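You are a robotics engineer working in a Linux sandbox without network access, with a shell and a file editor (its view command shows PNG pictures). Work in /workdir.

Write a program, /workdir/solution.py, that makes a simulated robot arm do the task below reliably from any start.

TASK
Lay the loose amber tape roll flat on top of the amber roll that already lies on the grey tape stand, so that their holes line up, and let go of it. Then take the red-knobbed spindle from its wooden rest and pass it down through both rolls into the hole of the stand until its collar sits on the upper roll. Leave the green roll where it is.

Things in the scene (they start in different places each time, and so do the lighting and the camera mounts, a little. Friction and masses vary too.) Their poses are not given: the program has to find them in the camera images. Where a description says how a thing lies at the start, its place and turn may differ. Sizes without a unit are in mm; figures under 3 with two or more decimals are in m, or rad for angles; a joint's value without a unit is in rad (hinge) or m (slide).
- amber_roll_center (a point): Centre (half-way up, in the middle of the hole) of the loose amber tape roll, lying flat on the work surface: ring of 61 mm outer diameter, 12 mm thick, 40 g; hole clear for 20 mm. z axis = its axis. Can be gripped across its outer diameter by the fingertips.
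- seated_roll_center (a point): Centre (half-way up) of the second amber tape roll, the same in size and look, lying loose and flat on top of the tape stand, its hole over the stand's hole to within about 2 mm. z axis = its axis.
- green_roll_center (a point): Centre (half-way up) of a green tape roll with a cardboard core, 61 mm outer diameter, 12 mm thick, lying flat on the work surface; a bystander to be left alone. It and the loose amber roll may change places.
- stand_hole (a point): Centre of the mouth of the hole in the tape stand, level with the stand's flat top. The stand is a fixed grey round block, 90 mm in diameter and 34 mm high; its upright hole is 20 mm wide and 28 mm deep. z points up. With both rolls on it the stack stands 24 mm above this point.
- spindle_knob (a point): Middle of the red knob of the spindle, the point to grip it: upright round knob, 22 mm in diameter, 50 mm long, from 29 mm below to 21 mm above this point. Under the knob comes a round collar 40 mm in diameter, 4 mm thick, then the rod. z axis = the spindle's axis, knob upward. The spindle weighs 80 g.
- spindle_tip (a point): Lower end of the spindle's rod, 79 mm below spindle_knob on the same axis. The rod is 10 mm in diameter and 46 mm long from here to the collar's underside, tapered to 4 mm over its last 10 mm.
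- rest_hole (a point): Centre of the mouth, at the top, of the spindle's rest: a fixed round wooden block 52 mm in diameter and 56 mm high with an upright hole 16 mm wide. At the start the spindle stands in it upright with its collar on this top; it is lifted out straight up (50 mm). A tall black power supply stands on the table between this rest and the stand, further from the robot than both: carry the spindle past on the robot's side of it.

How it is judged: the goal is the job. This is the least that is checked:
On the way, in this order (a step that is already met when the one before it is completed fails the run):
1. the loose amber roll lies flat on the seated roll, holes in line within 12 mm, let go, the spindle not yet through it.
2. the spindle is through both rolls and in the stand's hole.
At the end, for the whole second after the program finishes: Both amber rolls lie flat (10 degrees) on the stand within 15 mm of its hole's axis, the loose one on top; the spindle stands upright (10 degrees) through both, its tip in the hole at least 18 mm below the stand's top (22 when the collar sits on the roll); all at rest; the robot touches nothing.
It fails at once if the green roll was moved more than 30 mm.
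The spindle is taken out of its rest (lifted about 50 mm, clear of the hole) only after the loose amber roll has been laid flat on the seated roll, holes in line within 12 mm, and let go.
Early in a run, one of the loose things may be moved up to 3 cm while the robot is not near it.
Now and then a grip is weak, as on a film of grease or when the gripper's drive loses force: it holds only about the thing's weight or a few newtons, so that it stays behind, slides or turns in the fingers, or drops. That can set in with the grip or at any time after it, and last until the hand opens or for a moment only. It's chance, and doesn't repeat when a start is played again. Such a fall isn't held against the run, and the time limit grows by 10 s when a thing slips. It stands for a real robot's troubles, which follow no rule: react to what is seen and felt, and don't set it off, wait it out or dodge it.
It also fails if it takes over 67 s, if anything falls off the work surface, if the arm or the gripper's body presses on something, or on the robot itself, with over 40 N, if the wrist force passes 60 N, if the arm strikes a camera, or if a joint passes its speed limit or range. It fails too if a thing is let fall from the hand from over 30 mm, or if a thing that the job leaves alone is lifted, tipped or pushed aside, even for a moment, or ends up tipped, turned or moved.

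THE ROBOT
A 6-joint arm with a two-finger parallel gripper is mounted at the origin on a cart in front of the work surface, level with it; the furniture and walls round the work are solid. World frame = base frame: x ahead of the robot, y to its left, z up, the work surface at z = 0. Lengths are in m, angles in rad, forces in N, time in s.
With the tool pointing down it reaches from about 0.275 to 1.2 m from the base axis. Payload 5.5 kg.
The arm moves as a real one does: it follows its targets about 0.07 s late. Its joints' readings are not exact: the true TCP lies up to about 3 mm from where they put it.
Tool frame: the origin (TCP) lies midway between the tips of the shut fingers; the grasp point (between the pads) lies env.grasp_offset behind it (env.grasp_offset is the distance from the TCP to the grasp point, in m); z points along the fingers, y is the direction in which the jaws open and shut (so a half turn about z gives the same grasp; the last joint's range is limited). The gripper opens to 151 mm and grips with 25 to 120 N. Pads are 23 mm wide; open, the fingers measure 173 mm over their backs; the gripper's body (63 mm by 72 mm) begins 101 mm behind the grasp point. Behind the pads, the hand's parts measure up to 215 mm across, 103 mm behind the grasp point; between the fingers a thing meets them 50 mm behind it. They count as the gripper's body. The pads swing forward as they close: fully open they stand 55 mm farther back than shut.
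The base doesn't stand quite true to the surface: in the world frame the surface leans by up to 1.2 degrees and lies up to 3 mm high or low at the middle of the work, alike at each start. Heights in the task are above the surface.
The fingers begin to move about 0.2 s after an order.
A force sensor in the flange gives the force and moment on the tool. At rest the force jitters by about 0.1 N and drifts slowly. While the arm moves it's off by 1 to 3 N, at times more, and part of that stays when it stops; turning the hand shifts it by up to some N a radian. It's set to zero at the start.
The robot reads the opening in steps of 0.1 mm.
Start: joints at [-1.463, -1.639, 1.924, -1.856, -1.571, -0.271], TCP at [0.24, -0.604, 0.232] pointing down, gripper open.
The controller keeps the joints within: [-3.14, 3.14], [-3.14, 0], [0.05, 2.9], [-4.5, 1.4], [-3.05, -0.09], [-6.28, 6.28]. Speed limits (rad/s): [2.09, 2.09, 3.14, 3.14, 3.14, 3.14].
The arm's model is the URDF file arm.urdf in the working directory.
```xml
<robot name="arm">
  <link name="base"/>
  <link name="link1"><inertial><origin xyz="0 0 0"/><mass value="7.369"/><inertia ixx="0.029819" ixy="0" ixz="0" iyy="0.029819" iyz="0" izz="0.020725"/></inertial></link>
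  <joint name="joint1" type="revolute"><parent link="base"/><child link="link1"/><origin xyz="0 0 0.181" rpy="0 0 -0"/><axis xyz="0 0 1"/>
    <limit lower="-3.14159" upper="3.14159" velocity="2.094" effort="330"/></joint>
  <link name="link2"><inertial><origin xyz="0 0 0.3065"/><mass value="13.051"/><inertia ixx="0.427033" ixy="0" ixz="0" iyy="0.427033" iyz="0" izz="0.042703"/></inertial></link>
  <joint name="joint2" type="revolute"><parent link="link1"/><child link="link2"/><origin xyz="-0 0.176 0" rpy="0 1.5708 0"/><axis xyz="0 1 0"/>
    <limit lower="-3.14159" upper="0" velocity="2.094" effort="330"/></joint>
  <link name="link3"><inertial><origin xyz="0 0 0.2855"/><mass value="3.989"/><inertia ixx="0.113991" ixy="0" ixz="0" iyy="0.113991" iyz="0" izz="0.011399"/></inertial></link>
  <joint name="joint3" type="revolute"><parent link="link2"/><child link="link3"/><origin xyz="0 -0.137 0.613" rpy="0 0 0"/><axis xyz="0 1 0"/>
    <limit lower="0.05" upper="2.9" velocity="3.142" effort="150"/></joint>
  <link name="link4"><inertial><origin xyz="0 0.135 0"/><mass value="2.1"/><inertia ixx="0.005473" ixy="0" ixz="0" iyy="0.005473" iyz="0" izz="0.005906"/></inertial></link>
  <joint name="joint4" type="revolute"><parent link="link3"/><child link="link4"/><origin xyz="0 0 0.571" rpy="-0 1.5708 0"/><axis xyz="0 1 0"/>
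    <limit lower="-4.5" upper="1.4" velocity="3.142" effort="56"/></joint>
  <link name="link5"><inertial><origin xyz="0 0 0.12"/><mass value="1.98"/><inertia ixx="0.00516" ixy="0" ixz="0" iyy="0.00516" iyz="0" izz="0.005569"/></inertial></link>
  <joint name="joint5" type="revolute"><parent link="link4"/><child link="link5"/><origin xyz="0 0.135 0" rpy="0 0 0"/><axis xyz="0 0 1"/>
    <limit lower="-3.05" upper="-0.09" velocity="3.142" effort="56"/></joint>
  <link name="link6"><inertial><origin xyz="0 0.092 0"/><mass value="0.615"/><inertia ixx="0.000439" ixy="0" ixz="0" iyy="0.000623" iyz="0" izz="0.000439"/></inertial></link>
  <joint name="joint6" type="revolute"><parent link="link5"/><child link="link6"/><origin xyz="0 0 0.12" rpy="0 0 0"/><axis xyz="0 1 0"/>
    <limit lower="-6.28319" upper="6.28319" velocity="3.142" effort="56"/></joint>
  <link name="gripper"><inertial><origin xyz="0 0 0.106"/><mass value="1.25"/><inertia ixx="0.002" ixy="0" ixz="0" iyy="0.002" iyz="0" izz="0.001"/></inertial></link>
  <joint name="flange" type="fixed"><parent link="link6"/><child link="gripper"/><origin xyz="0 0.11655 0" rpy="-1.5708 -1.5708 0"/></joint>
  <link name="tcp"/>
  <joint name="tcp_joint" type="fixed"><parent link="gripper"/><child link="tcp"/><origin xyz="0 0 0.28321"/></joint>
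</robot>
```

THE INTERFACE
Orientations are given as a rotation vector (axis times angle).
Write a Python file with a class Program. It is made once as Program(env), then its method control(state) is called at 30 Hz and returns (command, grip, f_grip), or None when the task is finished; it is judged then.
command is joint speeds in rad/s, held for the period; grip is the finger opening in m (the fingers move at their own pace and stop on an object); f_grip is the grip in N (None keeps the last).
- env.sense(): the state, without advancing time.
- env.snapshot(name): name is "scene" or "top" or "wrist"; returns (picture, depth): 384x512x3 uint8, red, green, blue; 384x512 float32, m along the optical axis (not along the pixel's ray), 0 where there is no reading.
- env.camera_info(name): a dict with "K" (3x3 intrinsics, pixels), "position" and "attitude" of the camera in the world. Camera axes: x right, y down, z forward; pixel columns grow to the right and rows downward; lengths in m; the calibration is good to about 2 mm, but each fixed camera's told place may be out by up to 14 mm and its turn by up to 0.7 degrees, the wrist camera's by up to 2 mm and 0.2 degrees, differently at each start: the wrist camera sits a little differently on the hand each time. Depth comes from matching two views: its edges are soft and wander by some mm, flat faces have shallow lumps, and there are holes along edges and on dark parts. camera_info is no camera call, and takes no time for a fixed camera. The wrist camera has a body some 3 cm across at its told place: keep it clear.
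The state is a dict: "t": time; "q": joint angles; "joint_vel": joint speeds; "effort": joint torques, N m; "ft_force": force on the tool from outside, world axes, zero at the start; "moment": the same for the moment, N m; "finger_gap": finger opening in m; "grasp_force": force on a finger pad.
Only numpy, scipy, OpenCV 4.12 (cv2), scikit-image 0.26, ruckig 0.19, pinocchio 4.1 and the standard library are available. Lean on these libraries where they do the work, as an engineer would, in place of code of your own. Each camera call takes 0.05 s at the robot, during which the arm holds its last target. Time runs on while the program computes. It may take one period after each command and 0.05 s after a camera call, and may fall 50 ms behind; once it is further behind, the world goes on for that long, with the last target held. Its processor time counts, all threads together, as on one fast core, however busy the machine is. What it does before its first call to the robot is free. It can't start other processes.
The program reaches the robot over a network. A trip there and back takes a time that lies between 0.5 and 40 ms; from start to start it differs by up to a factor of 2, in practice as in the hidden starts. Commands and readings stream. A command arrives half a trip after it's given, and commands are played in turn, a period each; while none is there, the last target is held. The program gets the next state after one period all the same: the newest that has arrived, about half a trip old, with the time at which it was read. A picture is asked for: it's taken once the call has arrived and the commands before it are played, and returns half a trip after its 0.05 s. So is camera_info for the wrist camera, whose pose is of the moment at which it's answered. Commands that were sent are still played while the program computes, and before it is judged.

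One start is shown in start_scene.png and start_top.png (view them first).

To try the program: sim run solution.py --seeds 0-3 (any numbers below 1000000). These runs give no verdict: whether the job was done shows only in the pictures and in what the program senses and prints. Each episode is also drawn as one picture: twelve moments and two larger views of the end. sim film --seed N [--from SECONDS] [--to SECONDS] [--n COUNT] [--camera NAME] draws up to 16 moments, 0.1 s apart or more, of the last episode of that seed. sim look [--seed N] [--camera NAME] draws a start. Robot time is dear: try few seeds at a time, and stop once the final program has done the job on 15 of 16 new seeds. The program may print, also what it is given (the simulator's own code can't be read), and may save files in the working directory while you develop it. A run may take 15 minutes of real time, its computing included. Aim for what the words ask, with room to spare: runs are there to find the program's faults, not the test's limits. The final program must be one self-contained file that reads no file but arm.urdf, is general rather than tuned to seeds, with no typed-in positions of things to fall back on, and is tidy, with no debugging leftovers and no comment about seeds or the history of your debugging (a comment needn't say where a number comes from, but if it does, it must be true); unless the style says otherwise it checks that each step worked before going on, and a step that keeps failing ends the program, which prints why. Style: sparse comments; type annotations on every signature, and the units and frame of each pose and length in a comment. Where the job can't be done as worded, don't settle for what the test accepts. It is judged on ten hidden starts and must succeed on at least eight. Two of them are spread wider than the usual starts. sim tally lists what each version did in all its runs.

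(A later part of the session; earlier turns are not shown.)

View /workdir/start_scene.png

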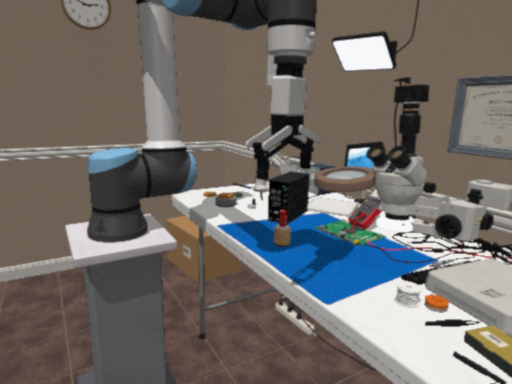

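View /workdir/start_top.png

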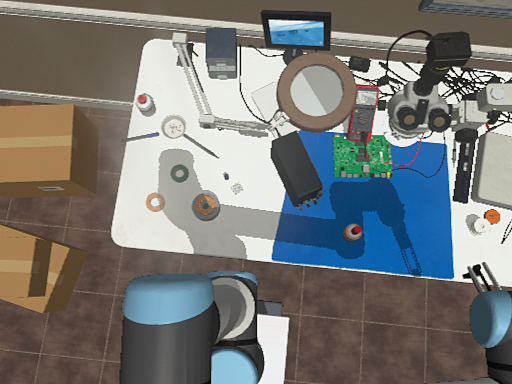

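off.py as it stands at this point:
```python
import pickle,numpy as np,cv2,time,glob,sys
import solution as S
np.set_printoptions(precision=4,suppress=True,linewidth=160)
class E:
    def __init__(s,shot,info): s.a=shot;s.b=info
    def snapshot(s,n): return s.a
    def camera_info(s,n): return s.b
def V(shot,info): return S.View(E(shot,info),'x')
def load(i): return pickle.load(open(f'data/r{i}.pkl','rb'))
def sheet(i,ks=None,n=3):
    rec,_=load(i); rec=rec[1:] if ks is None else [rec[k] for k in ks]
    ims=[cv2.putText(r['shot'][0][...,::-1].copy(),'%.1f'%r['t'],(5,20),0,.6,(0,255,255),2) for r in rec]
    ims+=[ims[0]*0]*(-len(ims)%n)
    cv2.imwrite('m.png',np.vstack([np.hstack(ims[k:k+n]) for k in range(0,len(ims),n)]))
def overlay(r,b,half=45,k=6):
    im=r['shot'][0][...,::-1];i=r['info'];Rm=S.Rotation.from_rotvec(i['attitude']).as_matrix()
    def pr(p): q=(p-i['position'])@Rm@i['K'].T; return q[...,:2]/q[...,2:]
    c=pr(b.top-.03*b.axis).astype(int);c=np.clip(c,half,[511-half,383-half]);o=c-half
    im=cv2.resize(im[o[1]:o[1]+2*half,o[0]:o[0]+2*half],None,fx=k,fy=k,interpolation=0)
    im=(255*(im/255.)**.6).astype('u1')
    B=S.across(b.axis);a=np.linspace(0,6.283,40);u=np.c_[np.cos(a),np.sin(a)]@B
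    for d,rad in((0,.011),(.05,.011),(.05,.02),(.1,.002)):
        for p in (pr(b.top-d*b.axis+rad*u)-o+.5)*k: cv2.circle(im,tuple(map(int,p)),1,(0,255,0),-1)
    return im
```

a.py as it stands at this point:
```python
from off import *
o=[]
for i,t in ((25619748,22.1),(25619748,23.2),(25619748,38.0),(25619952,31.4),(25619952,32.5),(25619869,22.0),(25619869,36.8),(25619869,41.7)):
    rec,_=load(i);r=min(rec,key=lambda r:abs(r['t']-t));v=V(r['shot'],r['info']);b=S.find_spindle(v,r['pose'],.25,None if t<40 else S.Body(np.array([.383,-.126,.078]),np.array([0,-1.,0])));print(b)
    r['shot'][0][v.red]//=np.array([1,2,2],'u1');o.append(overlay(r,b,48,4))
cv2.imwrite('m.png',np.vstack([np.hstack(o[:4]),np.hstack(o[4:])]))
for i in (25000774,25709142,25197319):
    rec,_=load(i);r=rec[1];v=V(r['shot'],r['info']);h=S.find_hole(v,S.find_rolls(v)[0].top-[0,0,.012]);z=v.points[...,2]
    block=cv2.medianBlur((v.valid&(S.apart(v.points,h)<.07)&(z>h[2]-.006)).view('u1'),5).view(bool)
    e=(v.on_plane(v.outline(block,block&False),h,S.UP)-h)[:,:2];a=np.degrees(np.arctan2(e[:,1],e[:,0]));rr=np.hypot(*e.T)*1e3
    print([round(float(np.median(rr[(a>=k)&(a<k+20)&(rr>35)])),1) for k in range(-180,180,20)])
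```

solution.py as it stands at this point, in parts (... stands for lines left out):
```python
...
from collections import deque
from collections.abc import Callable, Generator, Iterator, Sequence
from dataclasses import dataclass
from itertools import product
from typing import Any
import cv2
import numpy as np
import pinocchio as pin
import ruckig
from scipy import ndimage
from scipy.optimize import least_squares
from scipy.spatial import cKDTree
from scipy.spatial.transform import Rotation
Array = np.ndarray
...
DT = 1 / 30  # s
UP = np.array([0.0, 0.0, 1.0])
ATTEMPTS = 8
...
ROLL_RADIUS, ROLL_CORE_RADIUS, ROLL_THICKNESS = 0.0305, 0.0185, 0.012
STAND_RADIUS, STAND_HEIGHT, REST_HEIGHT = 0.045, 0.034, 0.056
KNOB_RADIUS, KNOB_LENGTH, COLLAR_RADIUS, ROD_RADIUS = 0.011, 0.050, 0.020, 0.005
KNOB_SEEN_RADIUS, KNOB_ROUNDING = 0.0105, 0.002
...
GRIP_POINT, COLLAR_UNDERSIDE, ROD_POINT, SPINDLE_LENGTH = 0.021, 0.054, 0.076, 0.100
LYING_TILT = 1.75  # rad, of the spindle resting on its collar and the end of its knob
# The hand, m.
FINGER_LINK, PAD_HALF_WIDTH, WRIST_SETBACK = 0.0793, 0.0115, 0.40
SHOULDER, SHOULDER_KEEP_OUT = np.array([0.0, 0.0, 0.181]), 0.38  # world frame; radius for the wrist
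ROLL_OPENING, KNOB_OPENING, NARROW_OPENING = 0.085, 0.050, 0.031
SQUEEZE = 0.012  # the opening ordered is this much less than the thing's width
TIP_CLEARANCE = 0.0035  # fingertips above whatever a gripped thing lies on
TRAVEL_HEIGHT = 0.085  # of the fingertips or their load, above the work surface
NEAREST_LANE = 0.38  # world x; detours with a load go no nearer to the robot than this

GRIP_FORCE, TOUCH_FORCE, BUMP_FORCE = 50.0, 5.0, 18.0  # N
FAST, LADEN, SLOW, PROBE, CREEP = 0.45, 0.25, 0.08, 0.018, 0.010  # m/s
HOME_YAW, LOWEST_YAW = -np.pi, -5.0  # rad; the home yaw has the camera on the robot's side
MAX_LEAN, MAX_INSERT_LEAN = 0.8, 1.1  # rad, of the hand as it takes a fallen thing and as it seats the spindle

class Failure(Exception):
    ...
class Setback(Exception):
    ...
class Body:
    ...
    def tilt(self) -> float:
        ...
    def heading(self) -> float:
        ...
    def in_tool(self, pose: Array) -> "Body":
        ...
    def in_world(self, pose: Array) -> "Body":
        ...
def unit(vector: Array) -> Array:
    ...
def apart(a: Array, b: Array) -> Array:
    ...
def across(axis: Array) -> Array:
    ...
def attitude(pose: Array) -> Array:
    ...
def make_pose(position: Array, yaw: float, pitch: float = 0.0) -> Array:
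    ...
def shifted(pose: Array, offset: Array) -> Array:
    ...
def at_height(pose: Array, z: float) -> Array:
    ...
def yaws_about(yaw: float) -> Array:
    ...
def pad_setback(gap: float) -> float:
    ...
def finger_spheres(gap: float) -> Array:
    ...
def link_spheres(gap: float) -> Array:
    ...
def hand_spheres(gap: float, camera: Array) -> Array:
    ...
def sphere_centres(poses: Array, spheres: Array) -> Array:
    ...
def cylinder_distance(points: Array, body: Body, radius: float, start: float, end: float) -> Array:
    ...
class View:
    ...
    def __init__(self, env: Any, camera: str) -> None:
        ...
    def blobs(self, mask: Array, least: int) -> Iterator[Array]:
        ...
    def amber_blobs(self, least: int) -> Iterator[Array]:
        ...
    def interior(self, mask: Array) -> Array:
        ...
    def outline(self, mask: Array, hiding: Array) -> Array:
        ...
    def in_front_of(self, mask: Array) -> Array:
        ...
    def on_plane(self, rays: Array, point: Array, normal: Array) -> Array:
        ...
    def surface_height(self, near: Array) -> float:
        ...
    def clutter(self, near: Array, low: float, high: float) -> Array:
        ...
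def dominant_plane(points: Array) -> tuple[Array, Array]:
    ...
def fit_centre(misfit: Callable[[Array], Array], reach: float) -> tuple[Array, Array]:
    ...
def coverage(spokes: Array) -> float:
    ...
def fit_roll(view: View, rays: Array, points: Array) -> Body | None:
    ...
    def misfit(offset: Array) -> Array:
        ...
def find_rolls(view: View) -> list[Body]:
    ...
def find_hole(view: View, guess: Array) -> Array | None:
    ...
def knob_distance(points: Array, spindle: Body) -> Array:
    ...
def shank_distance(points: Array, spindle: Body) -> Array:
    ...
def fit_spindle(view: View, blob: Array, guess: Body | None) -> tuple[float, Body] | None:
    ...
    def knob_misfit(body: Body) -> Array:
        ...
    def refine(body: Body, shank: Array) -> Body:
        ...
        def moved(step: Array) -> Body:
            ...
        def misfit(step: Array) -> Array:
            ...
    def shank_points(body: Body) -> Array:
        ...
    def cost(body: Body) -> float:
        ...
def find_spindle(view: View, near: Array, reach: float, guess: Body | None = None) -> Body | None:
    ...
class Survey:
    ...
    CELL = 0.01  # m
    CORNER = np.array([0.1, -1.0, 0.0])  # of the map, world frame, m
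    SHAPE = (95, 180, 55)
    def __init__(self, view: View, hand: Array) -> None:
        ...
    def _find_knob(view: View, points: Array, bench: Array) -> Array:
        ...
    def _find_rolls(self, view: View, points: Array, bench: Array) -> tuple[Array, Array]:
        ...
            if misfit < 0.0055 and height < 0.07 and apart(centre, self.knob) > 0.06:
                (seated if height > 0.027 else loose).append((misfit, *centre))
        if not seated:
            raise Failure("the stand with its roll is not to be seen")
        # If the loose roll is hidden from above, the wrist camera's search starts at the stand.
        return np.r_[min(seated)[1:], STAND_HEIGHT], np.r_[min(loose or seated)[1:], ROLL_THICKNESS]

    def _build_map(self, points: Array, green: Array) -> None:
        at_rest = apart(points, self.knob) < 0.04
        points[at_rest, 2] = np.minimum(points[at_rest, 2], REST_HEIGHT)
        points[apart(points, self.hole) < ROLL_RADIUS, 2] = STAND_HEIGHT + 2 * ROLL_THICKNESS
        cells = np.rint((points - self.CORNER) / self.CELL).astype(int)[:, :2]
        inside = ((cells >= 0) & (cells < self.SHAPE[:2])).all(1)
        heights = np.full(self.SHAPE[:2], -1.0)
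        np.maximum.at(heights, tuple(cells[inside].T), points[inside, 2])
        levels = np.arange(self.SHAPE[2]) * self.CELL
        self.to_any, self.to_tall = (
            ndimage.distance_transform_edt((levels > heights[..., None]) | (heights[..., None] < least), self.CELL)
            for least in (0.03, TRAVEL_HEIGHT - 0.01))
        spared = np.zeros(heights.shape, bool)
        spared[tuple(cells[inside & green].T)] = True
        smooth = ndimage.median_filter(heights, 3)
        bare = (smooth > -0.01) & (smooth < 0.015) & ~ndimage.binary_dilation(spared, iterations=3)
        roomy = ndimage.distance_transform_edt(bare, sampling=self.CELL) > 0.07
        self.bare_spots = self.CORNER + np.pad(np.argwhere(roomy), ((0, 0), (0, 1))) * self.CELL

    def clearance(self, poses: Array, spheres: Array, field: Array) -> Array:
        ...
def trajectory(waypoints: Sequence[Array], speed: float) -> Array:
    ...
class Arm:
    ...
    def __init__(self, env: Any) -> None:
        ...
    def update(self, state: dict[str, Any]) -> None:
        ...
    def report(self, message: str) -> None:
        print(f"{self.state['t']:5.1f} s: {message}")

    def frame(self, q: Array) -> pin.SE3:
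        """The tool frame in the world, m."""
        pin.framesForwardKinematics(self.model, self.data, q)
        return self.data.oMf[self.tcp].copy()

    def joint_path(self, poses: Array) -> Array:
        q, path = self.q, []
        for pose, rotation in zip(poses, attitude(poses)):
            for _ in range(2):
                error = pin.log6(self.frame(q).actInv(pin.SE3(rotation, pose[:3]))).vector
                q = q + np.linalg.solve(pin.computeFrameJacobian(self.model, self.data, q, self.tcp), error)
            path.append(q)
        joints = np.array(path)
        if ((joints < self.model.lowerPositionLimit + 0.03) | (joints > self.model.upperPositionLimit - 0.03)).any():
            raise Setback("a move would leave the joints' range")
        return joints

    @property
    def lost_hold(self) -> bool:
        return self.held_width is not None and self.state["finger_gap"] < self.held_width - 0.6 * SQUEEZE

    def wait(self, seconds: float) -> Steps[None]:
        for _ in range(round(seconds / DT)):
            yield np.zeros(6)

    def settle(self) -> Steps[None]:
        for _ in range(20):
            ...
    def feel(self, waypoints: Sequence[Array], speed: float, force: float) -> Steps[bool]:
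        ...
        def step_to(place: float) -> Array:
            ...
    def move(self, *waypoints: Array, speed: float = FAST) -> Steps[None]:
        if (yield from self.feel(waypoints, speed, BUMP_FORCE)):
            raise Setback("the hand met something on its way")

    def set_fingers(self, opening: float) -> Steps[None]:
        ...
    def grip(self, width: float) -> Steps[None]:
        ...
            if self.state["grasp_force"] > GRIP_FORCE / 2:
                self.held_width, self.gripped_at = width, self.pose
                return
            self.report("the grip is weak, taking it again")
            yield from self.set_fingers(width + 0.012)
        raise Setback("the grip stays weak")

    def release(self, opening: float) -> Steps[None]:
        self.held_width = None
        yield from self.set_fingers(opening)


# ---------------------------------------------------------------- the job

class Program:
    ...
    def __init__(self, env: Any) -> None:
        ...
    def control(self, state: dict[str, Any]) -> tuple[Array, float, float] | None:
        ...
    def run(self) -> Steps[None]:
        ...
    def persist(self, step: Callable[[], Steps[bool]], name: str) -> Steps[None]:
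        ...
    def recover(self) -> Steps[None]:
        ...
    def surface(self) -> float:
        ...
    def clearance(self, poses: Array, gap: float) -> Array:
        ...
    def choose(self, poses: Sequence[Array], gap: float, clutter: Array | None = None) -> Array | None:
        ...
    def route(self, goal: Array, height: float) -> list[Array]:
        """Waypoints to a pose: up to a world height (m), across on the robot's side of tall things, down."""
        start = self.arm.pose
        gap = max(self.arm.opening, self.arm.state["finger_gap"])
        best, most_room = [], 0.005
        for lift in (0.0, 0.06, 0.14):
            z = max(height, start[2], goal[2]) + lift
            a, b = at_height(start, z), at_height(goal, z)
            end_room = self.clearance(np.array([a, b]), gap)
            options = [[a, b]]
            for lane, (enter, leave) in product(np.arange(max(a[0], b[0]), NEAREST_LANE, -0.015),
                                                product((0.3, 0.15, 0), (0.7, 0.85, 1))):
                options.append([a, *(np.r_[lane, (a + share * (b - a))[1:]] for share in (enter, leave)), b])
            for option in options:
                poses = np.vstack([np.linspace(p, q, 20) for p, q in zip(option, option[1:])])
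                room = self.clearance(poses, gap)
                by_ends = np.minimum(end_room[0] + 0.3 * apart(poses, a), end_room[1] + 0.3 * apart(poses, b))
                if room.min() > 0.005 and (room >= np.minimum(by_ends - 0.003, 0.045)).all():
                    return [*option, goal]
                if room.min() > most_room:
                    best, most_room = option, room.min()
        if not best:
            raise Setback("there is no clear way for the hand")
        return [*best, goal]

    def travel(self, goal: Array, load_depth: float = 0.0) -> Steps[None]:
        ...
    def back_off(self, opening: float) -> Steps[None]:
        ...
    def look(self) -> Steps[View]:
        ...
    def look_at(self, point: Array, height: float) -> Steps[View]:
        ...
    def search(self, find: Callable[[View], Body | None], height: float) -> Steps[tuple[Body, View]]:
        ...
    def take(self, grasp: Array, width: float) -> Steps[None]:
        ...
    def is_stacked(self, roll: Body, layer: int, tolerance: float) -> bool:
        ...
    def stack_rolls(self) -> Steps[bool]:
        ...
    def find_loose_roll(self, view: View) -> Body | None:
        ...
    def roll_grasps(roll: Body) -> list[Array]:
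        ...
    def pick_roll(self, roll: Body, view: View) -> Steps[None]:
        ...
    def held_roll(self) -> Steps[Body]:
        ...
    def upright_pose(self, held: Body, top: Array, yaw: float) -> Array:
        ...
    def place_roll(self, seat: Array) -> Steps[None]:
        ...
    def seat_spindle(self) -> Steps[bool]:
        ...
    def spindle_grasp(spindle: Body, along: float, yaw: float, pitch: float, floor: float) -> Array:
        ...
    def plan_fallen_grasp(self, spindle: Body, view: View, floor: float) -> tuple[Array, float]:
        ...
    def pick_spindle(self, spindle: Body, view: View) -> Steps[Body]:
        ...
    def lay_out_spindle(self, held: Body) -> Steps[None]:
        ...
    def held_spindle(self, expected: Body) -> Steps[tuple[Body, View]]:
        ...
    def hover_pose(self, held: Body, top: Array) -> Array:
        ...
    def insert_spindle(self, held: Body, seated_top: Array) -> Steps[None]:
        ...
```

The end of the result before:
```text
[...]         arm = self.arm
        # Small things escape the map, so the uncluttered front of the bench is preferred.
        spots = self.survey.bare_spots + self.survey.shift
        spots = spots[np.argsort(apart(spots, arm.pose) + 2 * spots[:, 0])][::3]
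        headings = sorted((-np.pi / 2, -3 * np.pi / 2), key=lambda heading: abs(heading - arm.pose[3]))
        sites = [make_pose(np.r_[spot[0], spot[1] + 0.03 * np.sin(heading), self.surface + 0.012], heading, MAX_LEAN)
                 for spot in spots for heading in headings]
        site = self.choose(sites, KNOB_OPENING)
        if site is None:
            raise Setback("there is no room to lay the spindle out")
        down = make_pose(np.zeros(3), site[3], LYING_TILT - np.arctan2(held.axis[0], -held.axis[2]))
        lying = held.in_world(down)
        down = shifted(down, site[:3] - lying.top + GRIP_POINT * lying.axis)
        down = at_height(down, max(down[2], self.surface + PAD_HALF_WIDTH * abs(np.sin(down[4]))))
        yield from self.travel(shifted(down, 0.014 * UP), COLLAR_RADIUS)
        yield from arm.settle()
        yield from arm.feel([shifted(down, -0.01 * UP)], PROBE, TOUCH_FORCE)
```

```bash
cd /workdir; python - <<'E'
s=open('solution.py').read()
def rep(a,b,n=1):
    global s
    assert s.count(a)==n,(a,s.count(a)); s=s.replace(a,b)
rep("        for lift in (0.0, 0.06, 0.14):","        for lift in (0.0, 0.06, 0.14) if self.arm.held_width is None else (0.0,):")
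rep("detours with a load go no nearer","detours go no nearer")
rep('''    def wait(self, seconds''','''    def wait(self, seconds''')
rep('''        if (yield from self.feel(waypoints, speed, BUMP_FORCE)):''','''        """Move through poses at up to speed m/s, expecting no contact."""
        if (yield from self.feel(waypoints, speed, BUMP_FORCE)):''')
rep('''    def release(self, opening: float) -> Steps[None]:
''','''    def release(self, opening: float) -> Steps[None]:
        """Let go, to an opening in m."""
''')
rep('''    def joint_path(self, poses: Array) -> Array:
''','''    def joint_path(self, poses: Array) -> Array:
        """Joint angles (rad) for a run of poses that starts at the present one."""
''')
rep('''    def _build_map(self, points: Array, green: Array) -> None:
''','''    def _build_map(self, points: Array, green: Array) -> None:
        """Distance fields (m) and bare spots, from world points whose z is the height above the surface."""
''')
open('solution.py','w').write(s)
E
sim run solution.py --seeds 100-107 | tee f1.txt | grep -v "printed\|drawn"
```

```text
seed 100: ran (30.66 s, 0.63 s of it while the program computed)
  peaks (forces smoothed over 0.04 s; joint_speed as a share of its limit): {'wrist_N': 10.81, 'joint_speed': 0.79}
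     13.6 s: stacking the rolls: done
     29.2 s: seating the spindle: done
seed 101: ran (30.75 s, 0.84 s of it while the program computed)
  peaks (forces smoothed over 0.04 s; joint_speed as a share of its limit): {'wrist_N': 11.36, 'joint_speed': 0.78}
     13.5 s: stacking the rolls: done
     29.3 s: seating the spindle: done
seed 102: ran (30.12 s, 0.72 s of it while the program computed)
  peaks (forces smoothed over 0.04 s; joint_speed as a share of its limit): {'wrist_N': 11.67, 'joint_speed': 0.69}
     13.1 s: stacking the rolls: done
     28.6 s: seating the spindle: done
seed 103: ran (30.85 s, 0.58 s of it while the program computed)
  peaks (forces smoothed over 0.04 s; joint_speed as a share of its limit): {'wrist_N': 12.79, 'joint_speed': 0.78}
     14.2 s: stacking the rolls: done
     29.4 s: seating the spindle: done
seed 104: ran (29.97 s, 0.71 s of it while the program computed)
  peaks (forces smoothed over 0.04 s; joint_speed as a share of its limit): {'wrist_N': 12.03, 'joint_speed': 0.79}
     13.7 s: stacking the rolls: done
     28.5 s: seating the spindle: done
seed 105: ran (31.44 s, 0.62 s of it while the program computed)
  peaks (forces smoothed over 0.04 s; joint_speed as a share of its limit): {'wrist_N': 12.18, 'joint_speed': 0.73}
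     13.2 s: stacking the rolls: done
     19.4 s: the grip is weak, taking it again
     30.0 s: seating the spindle: done
seed 106: ran (31.0 s, 0.78 s of it while the program computed)
  peaks (forces smoothed over 0.04 s; joint_speed as a share of its limit): {'wrist_N': 11.75, 'joint_speed': 0.75}
     13.1 s: stacking the rolls: done
     29.5 s: seating the spindle: done
seed 107: ran (31.9 s, 0.75 s of it while the program computed)
  peaks (forces smoothed over 0.04 s; joint_speed as a share of its limit): {'wrist_N': 10.93, 'joint_speed': 0.72}
     13.8 s: stacking the rolls: done
     30.4 s: seating the spindle: done
8 run
```

```bash
cd /workdir; sim run solution.py --seeds 108-115 | tee f2.txt | grep -v "printed\|drawn"; python - <<'E'
import cv2,numpy as np
for k in (1,2):
    fs=[l.split()[-1] for l in open(f'f{k}.txt') if 'drawn' in l]
    ims=[cv2.putText(cv2.resize(cv2.imread(f)[675:],None,fx=.75,fy=.75,interpolation=cv2.INTER_AREA),f[-7:-4],(380,30),0,.8,(0,0,255),2) for f in fs]
    cv2.imwrite(f'e{k}.png',np.vstack([np.hstack(ims[i:i+2]) for i in range(0,8,2)]))
E
```

View /workdir/e1.png

View /workdir/e2.png

```text
seed 108: ran (30.46 s, 0.77 s of it while the program computed)
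  peaks (forces smoothed over 0.04 s; joint_speed as a share of its limit): {'wrist_N': 13.48, 'joint_speed': 0.78}
     13.6 s: stacking the rolls: done
     29.0 s: seating the spindle: done
seed 109: ran (29.34 s, 0.71 s of it while the program computed)
  peaks (forces smoothed over 0.04 s; joint_speed as a share of its limit): {'wrist_N': 12.56, 'joint_speed': 0.79}
     12.9 s: stacking the rolls: done
     27.9 s: seating the spindle: done
seed 110: ran (31.02 s, 0.9 s of it while the program computed)
  peaks (forces smoothed over 0.04 s; joint_speed as a share of its limit): {'wrist_N': 13.25, 'joint_speed': 0.77}
     13.1 s: stacking the rolls: done
     29.5 s: seating the spindle: done
seed 111: ran (30.14 s, 0.71 s of it while the program computed)
  peaks (forces smoothed over 0.04 s; joint_speed as a share of its limit): {'wrist_N': 11.2, 'joint_speed': 0.75}
     13.4 s: stacking the rolls: done
     28.7 s: seating the spindle: done
seed 112: ran (31.81 s, 0.63 s of it while the program computed)
  peaks (forces smoothed over 0.04 s; joint_speed as a share of its limit): {'wrist_N': 13.72, 'joint_speed': 0.69}
     13.6 s: stacking the rolls: done
     30.3 s: seating the spindle: done
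seed 113: ran (32.3 s, 0.92 s of it while the program computed)
  peaks (forces smoothed over 0.04 s; joint_speed as a share of its limit): {'wrist_N': 14.11, 'joint_speed': 0.77}
     13.8 s: stacking the rolls: done
     20.2 s: the grip is weak, taking it again
     30.8 s: seating the spindle: done
seed 114: ran (30.68 s, 0.62 s of it while the program computed)
  peaks (forces smoothed over 0.04 s; joint_speed as a share of its limit): {'wrist_N': 13.27, 'joint_speed': 0.79}
     13.8 s: stacking the rolls: done
     29.2 s: seating the spindle: done
seed 115: ran (31.81 s, 0.68 s of it while the program computed)
  peaks (forces smoothed over 0.04 s; joint_speed as a share of its limit): {'wrist_N': 12.16, 'joint_speed': 0.77}
     14.0 s: stacking the rolls: done
     30.3 s: seating the spindle: done
8 run
```

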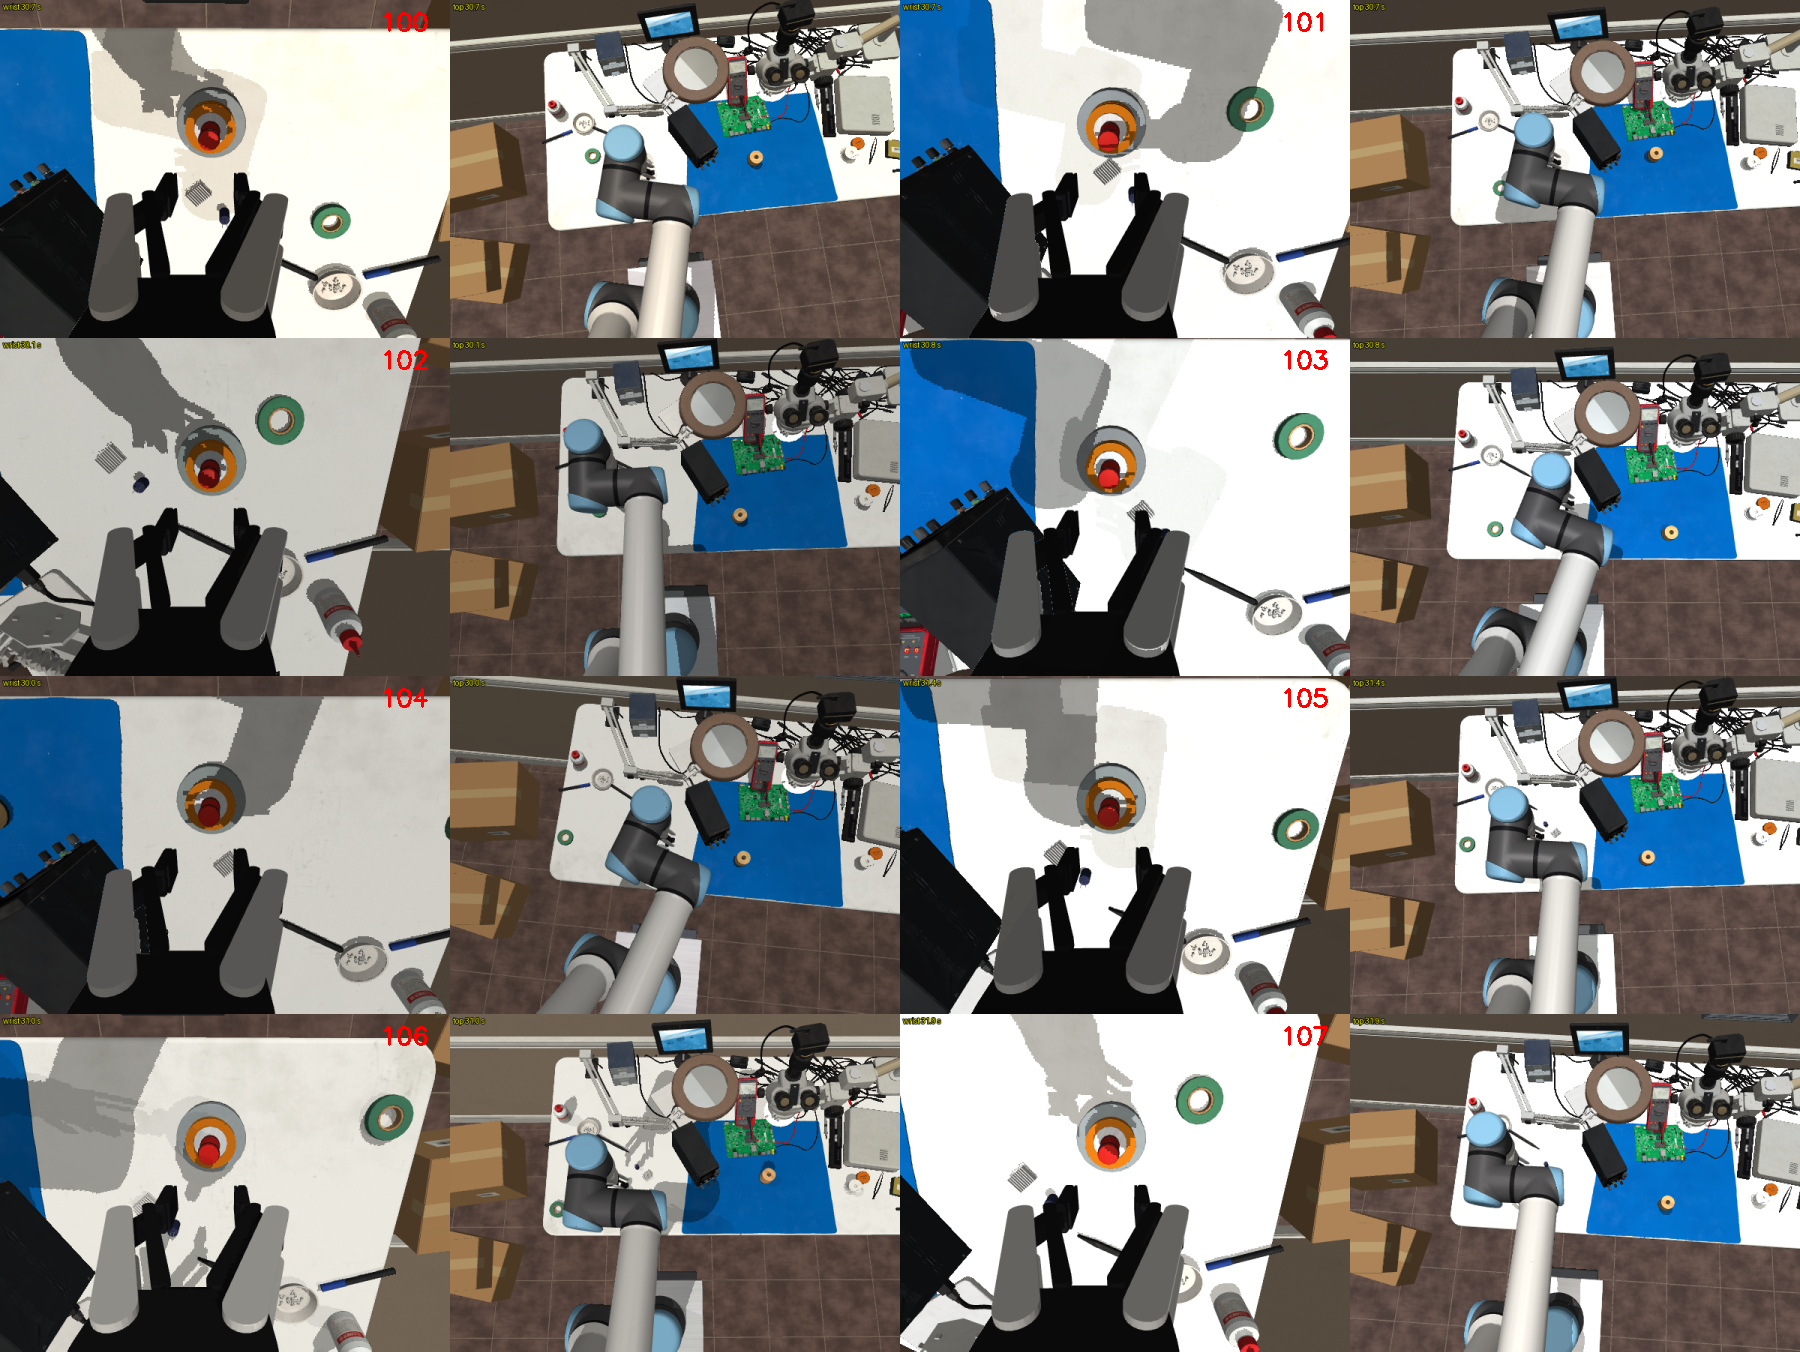

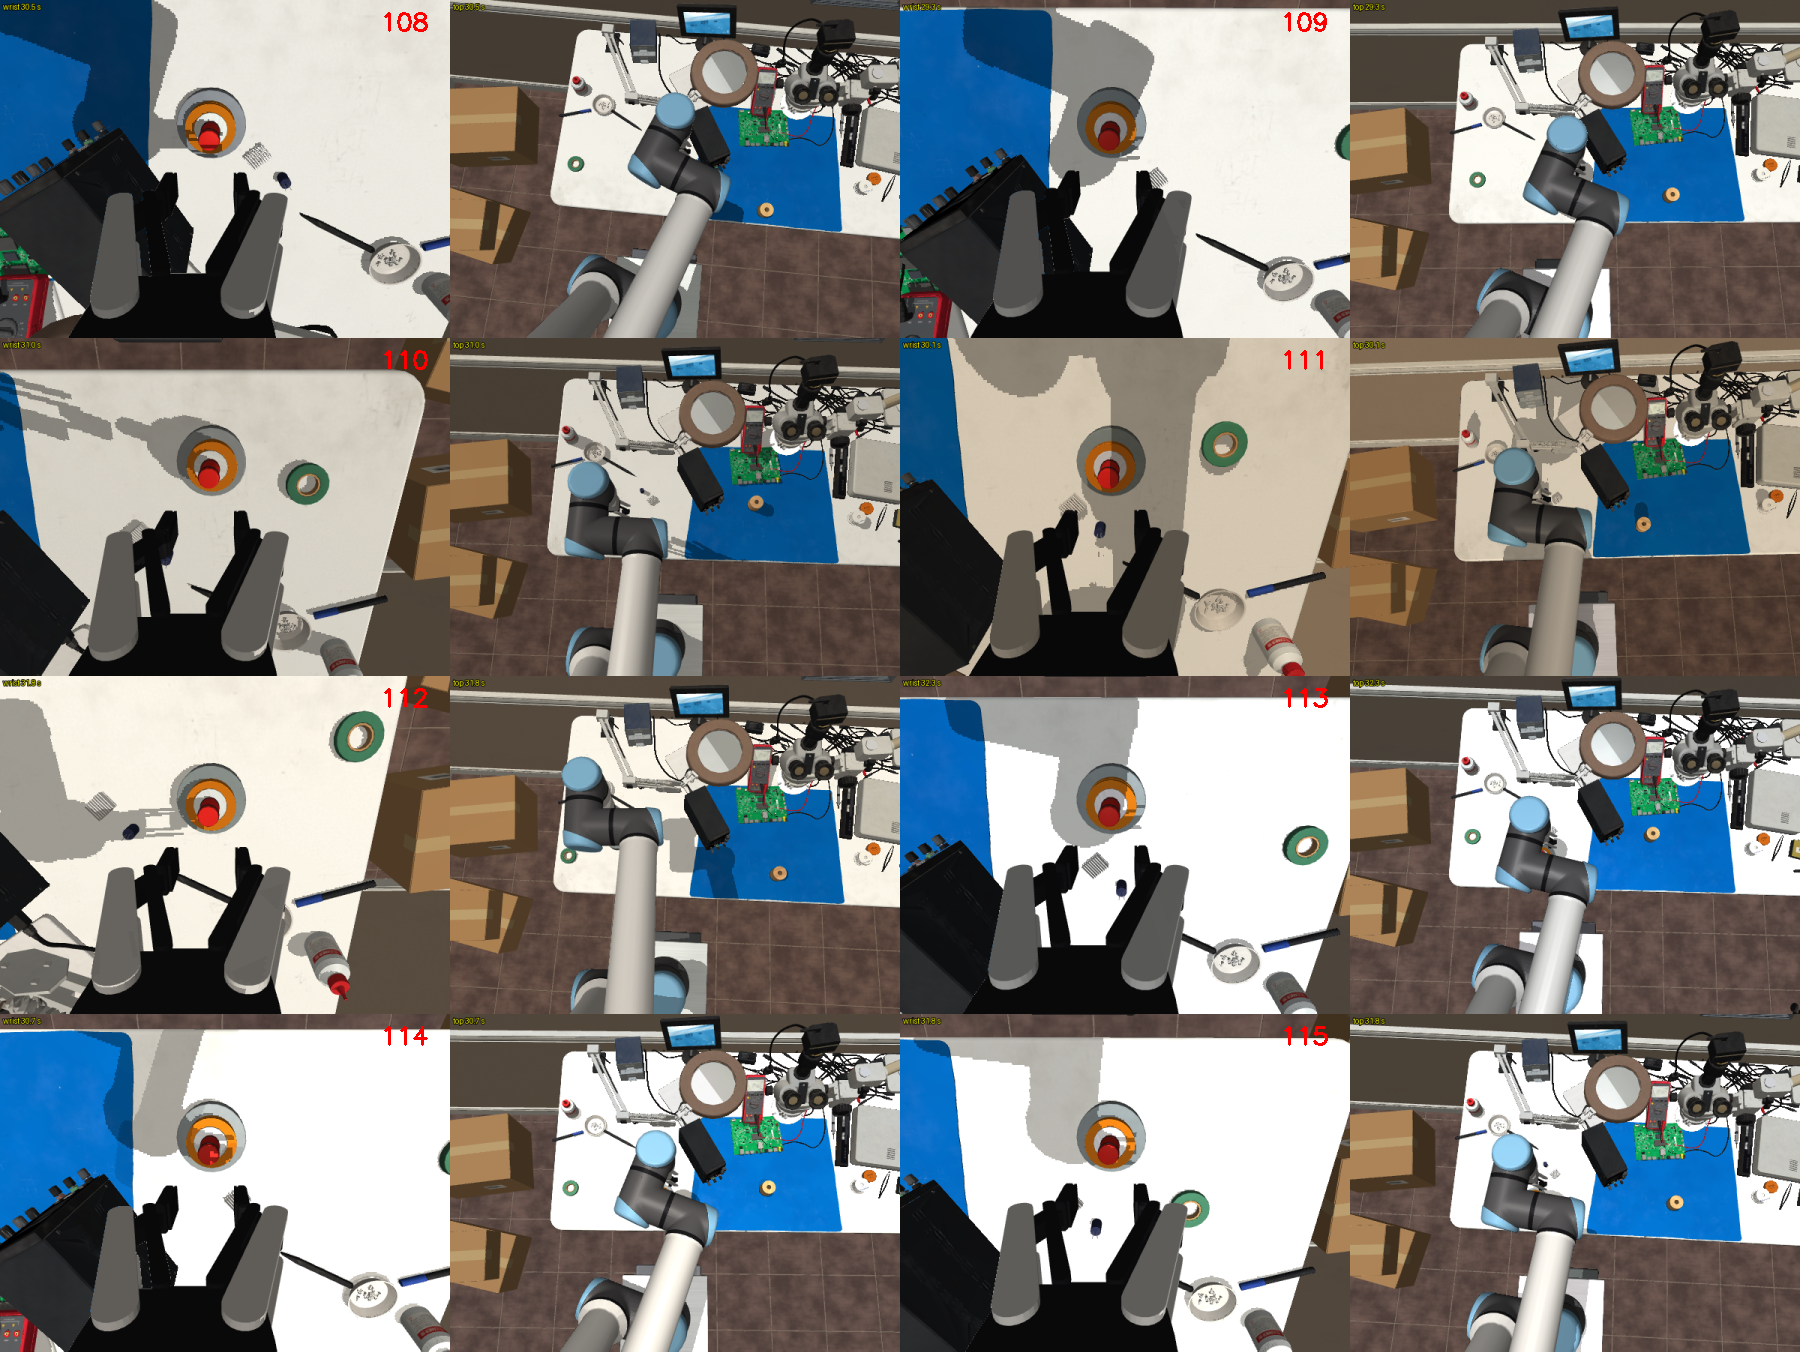

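```bash
cd /workdir; cat > a.py <<'E'
from off import *
import subprocess
for s in [111]+list(range(200,240)):
    f=subprocess.run(['sim','look','--seed',str(s),'--camera','top'],capture_output=True,text=True).stdout.split()[-1]
    im=cv2.imread(f)[150:225,150:250].reshape(-1,3);m=np.median(im,0).astype('u1');print(s,cv2.cvtColor(m[None,None],cv2.COLOR_BGR2HSV)[0,0],end='; ')
print()
for g in ((1,.93,.84),(1,.9,.78),(1,.87,.72),(.8,.9,1)):
    ok=0;n=0
    for fn in sorted(glob.glob('data/r*.pkl'))[::2]:
        rec,log=pickle.load(open(fn,'rb'));n+=1
        T=lambda r:V(((r['shot'][0]*np.array(g)).astype('u1'),r['shot'][1]),r['info'])
        try:
            s0=S.Survey(V(rec[0]['shot'],rec[0]['info']),np.array([.24,-.6,.23]));s=S.Survey(T(rec[0]),np.array([.24,-.6,.23]))
            assert max(S.apart(s.knob,s0.knob),S.apart(s.roll,s0.roll),S.apart(s.hole,s0.hole))<.01
            assert S.find_hole(T(rec[1]),s.hole) is not None and S.find_rolls(T(rec[1]))
            assert any(b.top[2]<.02 for b in S.find_rolls(T(rec[2])));ok+=1
        except Exception as e: pass
    print(g,ok,n)
E
python a.py
```

```text
111 [ 22  12 241]; 200 [105   4 227]; 201 [120   2 222]; 202 [ 42   5 236]; 203 [ 23  10 241]; 204 [ 70   3 240]; 205 [ 30   3 228]; 206 [ 25   6 239]; 207 [ 70   3 232]; 208 [ 30   4 240]; 209 [ 45   2 225]; 210 [ 98   4 232]; 211 [ 90   1 236]; 212 [ 21   8 235]; 213 [111   8 235]; 214 [107   7 243]; 215 [ 23  10 241]; 216 [ 60   1 239]; 217 [ 20   3 240]; 218 [ 50   3 230]; 219 [110   3 231]; 220 [ 18  11 242]; 221 [ 45   2 231]; 222 [ 45   2 229]; 223 [ 38   4 239]; 224 [ 21  14 242]; 225 [ 84   5 234]; 226 [ 51  11 241]; 227 [ 23   4 235]; 228 [ 26   7 240]; 229 [ 27  12 240]; 230 [ 42   5 240]; 231 [ 30   2 238]; 232 [103   7 243]; 233 [ 30   5 237]; 234 [ 90   2 149]; 235 [ 24  11 237]; 236 [113   4 242]; 237 [ 30   2 239]; 238 [ 60   2 230]; 239 [113   4 242]; 
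(1, 0.93, 0.84) 11 14
(1, 0.9, 0.78) 4 14
(1, 0.87, 0.72) 0 14
(0.8, 0.9, 1) 14 14
```

```bash
cd /workdir; rm -rf a.py b.py g.py lg.py off.py util.py inj.py dev.py devtail.py probe.py data out.txt f1.txt f2.txt m.png m2.png e1.png e2.png __pycache__; sim tally | tail -30; grep -n -i "seed\b\|debug\|open(" solution.py; ls
```

```text
versions 1-3: 7 runs
version 4, dev.py: 4 runs, on seeds 3-6; peak wrist force 32 N, highest fall 0 mm, largest shift of a thing to be left alone 0 mm
version 5, dev.py: 6 runs, on seeds 6-11; peak wrist force 16 N, highest fall 0 mm, largest shift of a thing to be left alone 0 mm
version 6, dev.py: 3 runs, on seeds 12-14; peak wrist force 23 N, highest fall 74 mm, largest shift of a thing to be left alone 0 mm
version 7, dev.py: 3 runs, on seeds 13-15; peak wrist force 16 N, highest fall 74 mm, largest shift of a thing to be left alone 0 mm
version 8, dev.py: 3 runs, on seeds 16-18; peak wrist force 22 N, highest fall 28 mm, largest shift of a thing to be left alone 0 mm
version 9, dev.py: 1 runs, on seeds 17; peak wrist force 11 N, highest fall 18 mm, largest shift of a thing to be left alone 0 mm
version 10, dev.py: 2 runs, on seeds 19-20; peak wrist force 14 N, highest fall 29 mm, largest shift of a thing to be left alone 0 mm
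version 11, dev.py: 2 runs, on seeds 21-22; peak wrist force 70 N, highest fall 53 mm, largest shift of a thing to be left alone 0 mm
version 12, dev.py: 1 runs, on seeds 17; peak wrist force 13 N, highest fall 18 mm, largest shift of a thing to be left alone 0 mm
version 13, dev.py: 1 runs, on seeds 22; peak wrist force 12 N, highest fall 32 mm, largest shift of a thing to be left alone 0 mm
version 14, dev.py: 3 runs, on seeds 23-25; peak wrist force 13 N, highest fall 64 mm, largest shift of a thing to be left alone 0 mm
version 15, solution.py as it stands: 16 runs, on seeds 100-115; peak wrist force 14 N, highest fall 0 mm, largest shift of a thing to be left alone 0 mm
arm.urdf
pics
solution.py
start_scene.png
start_top.png
```

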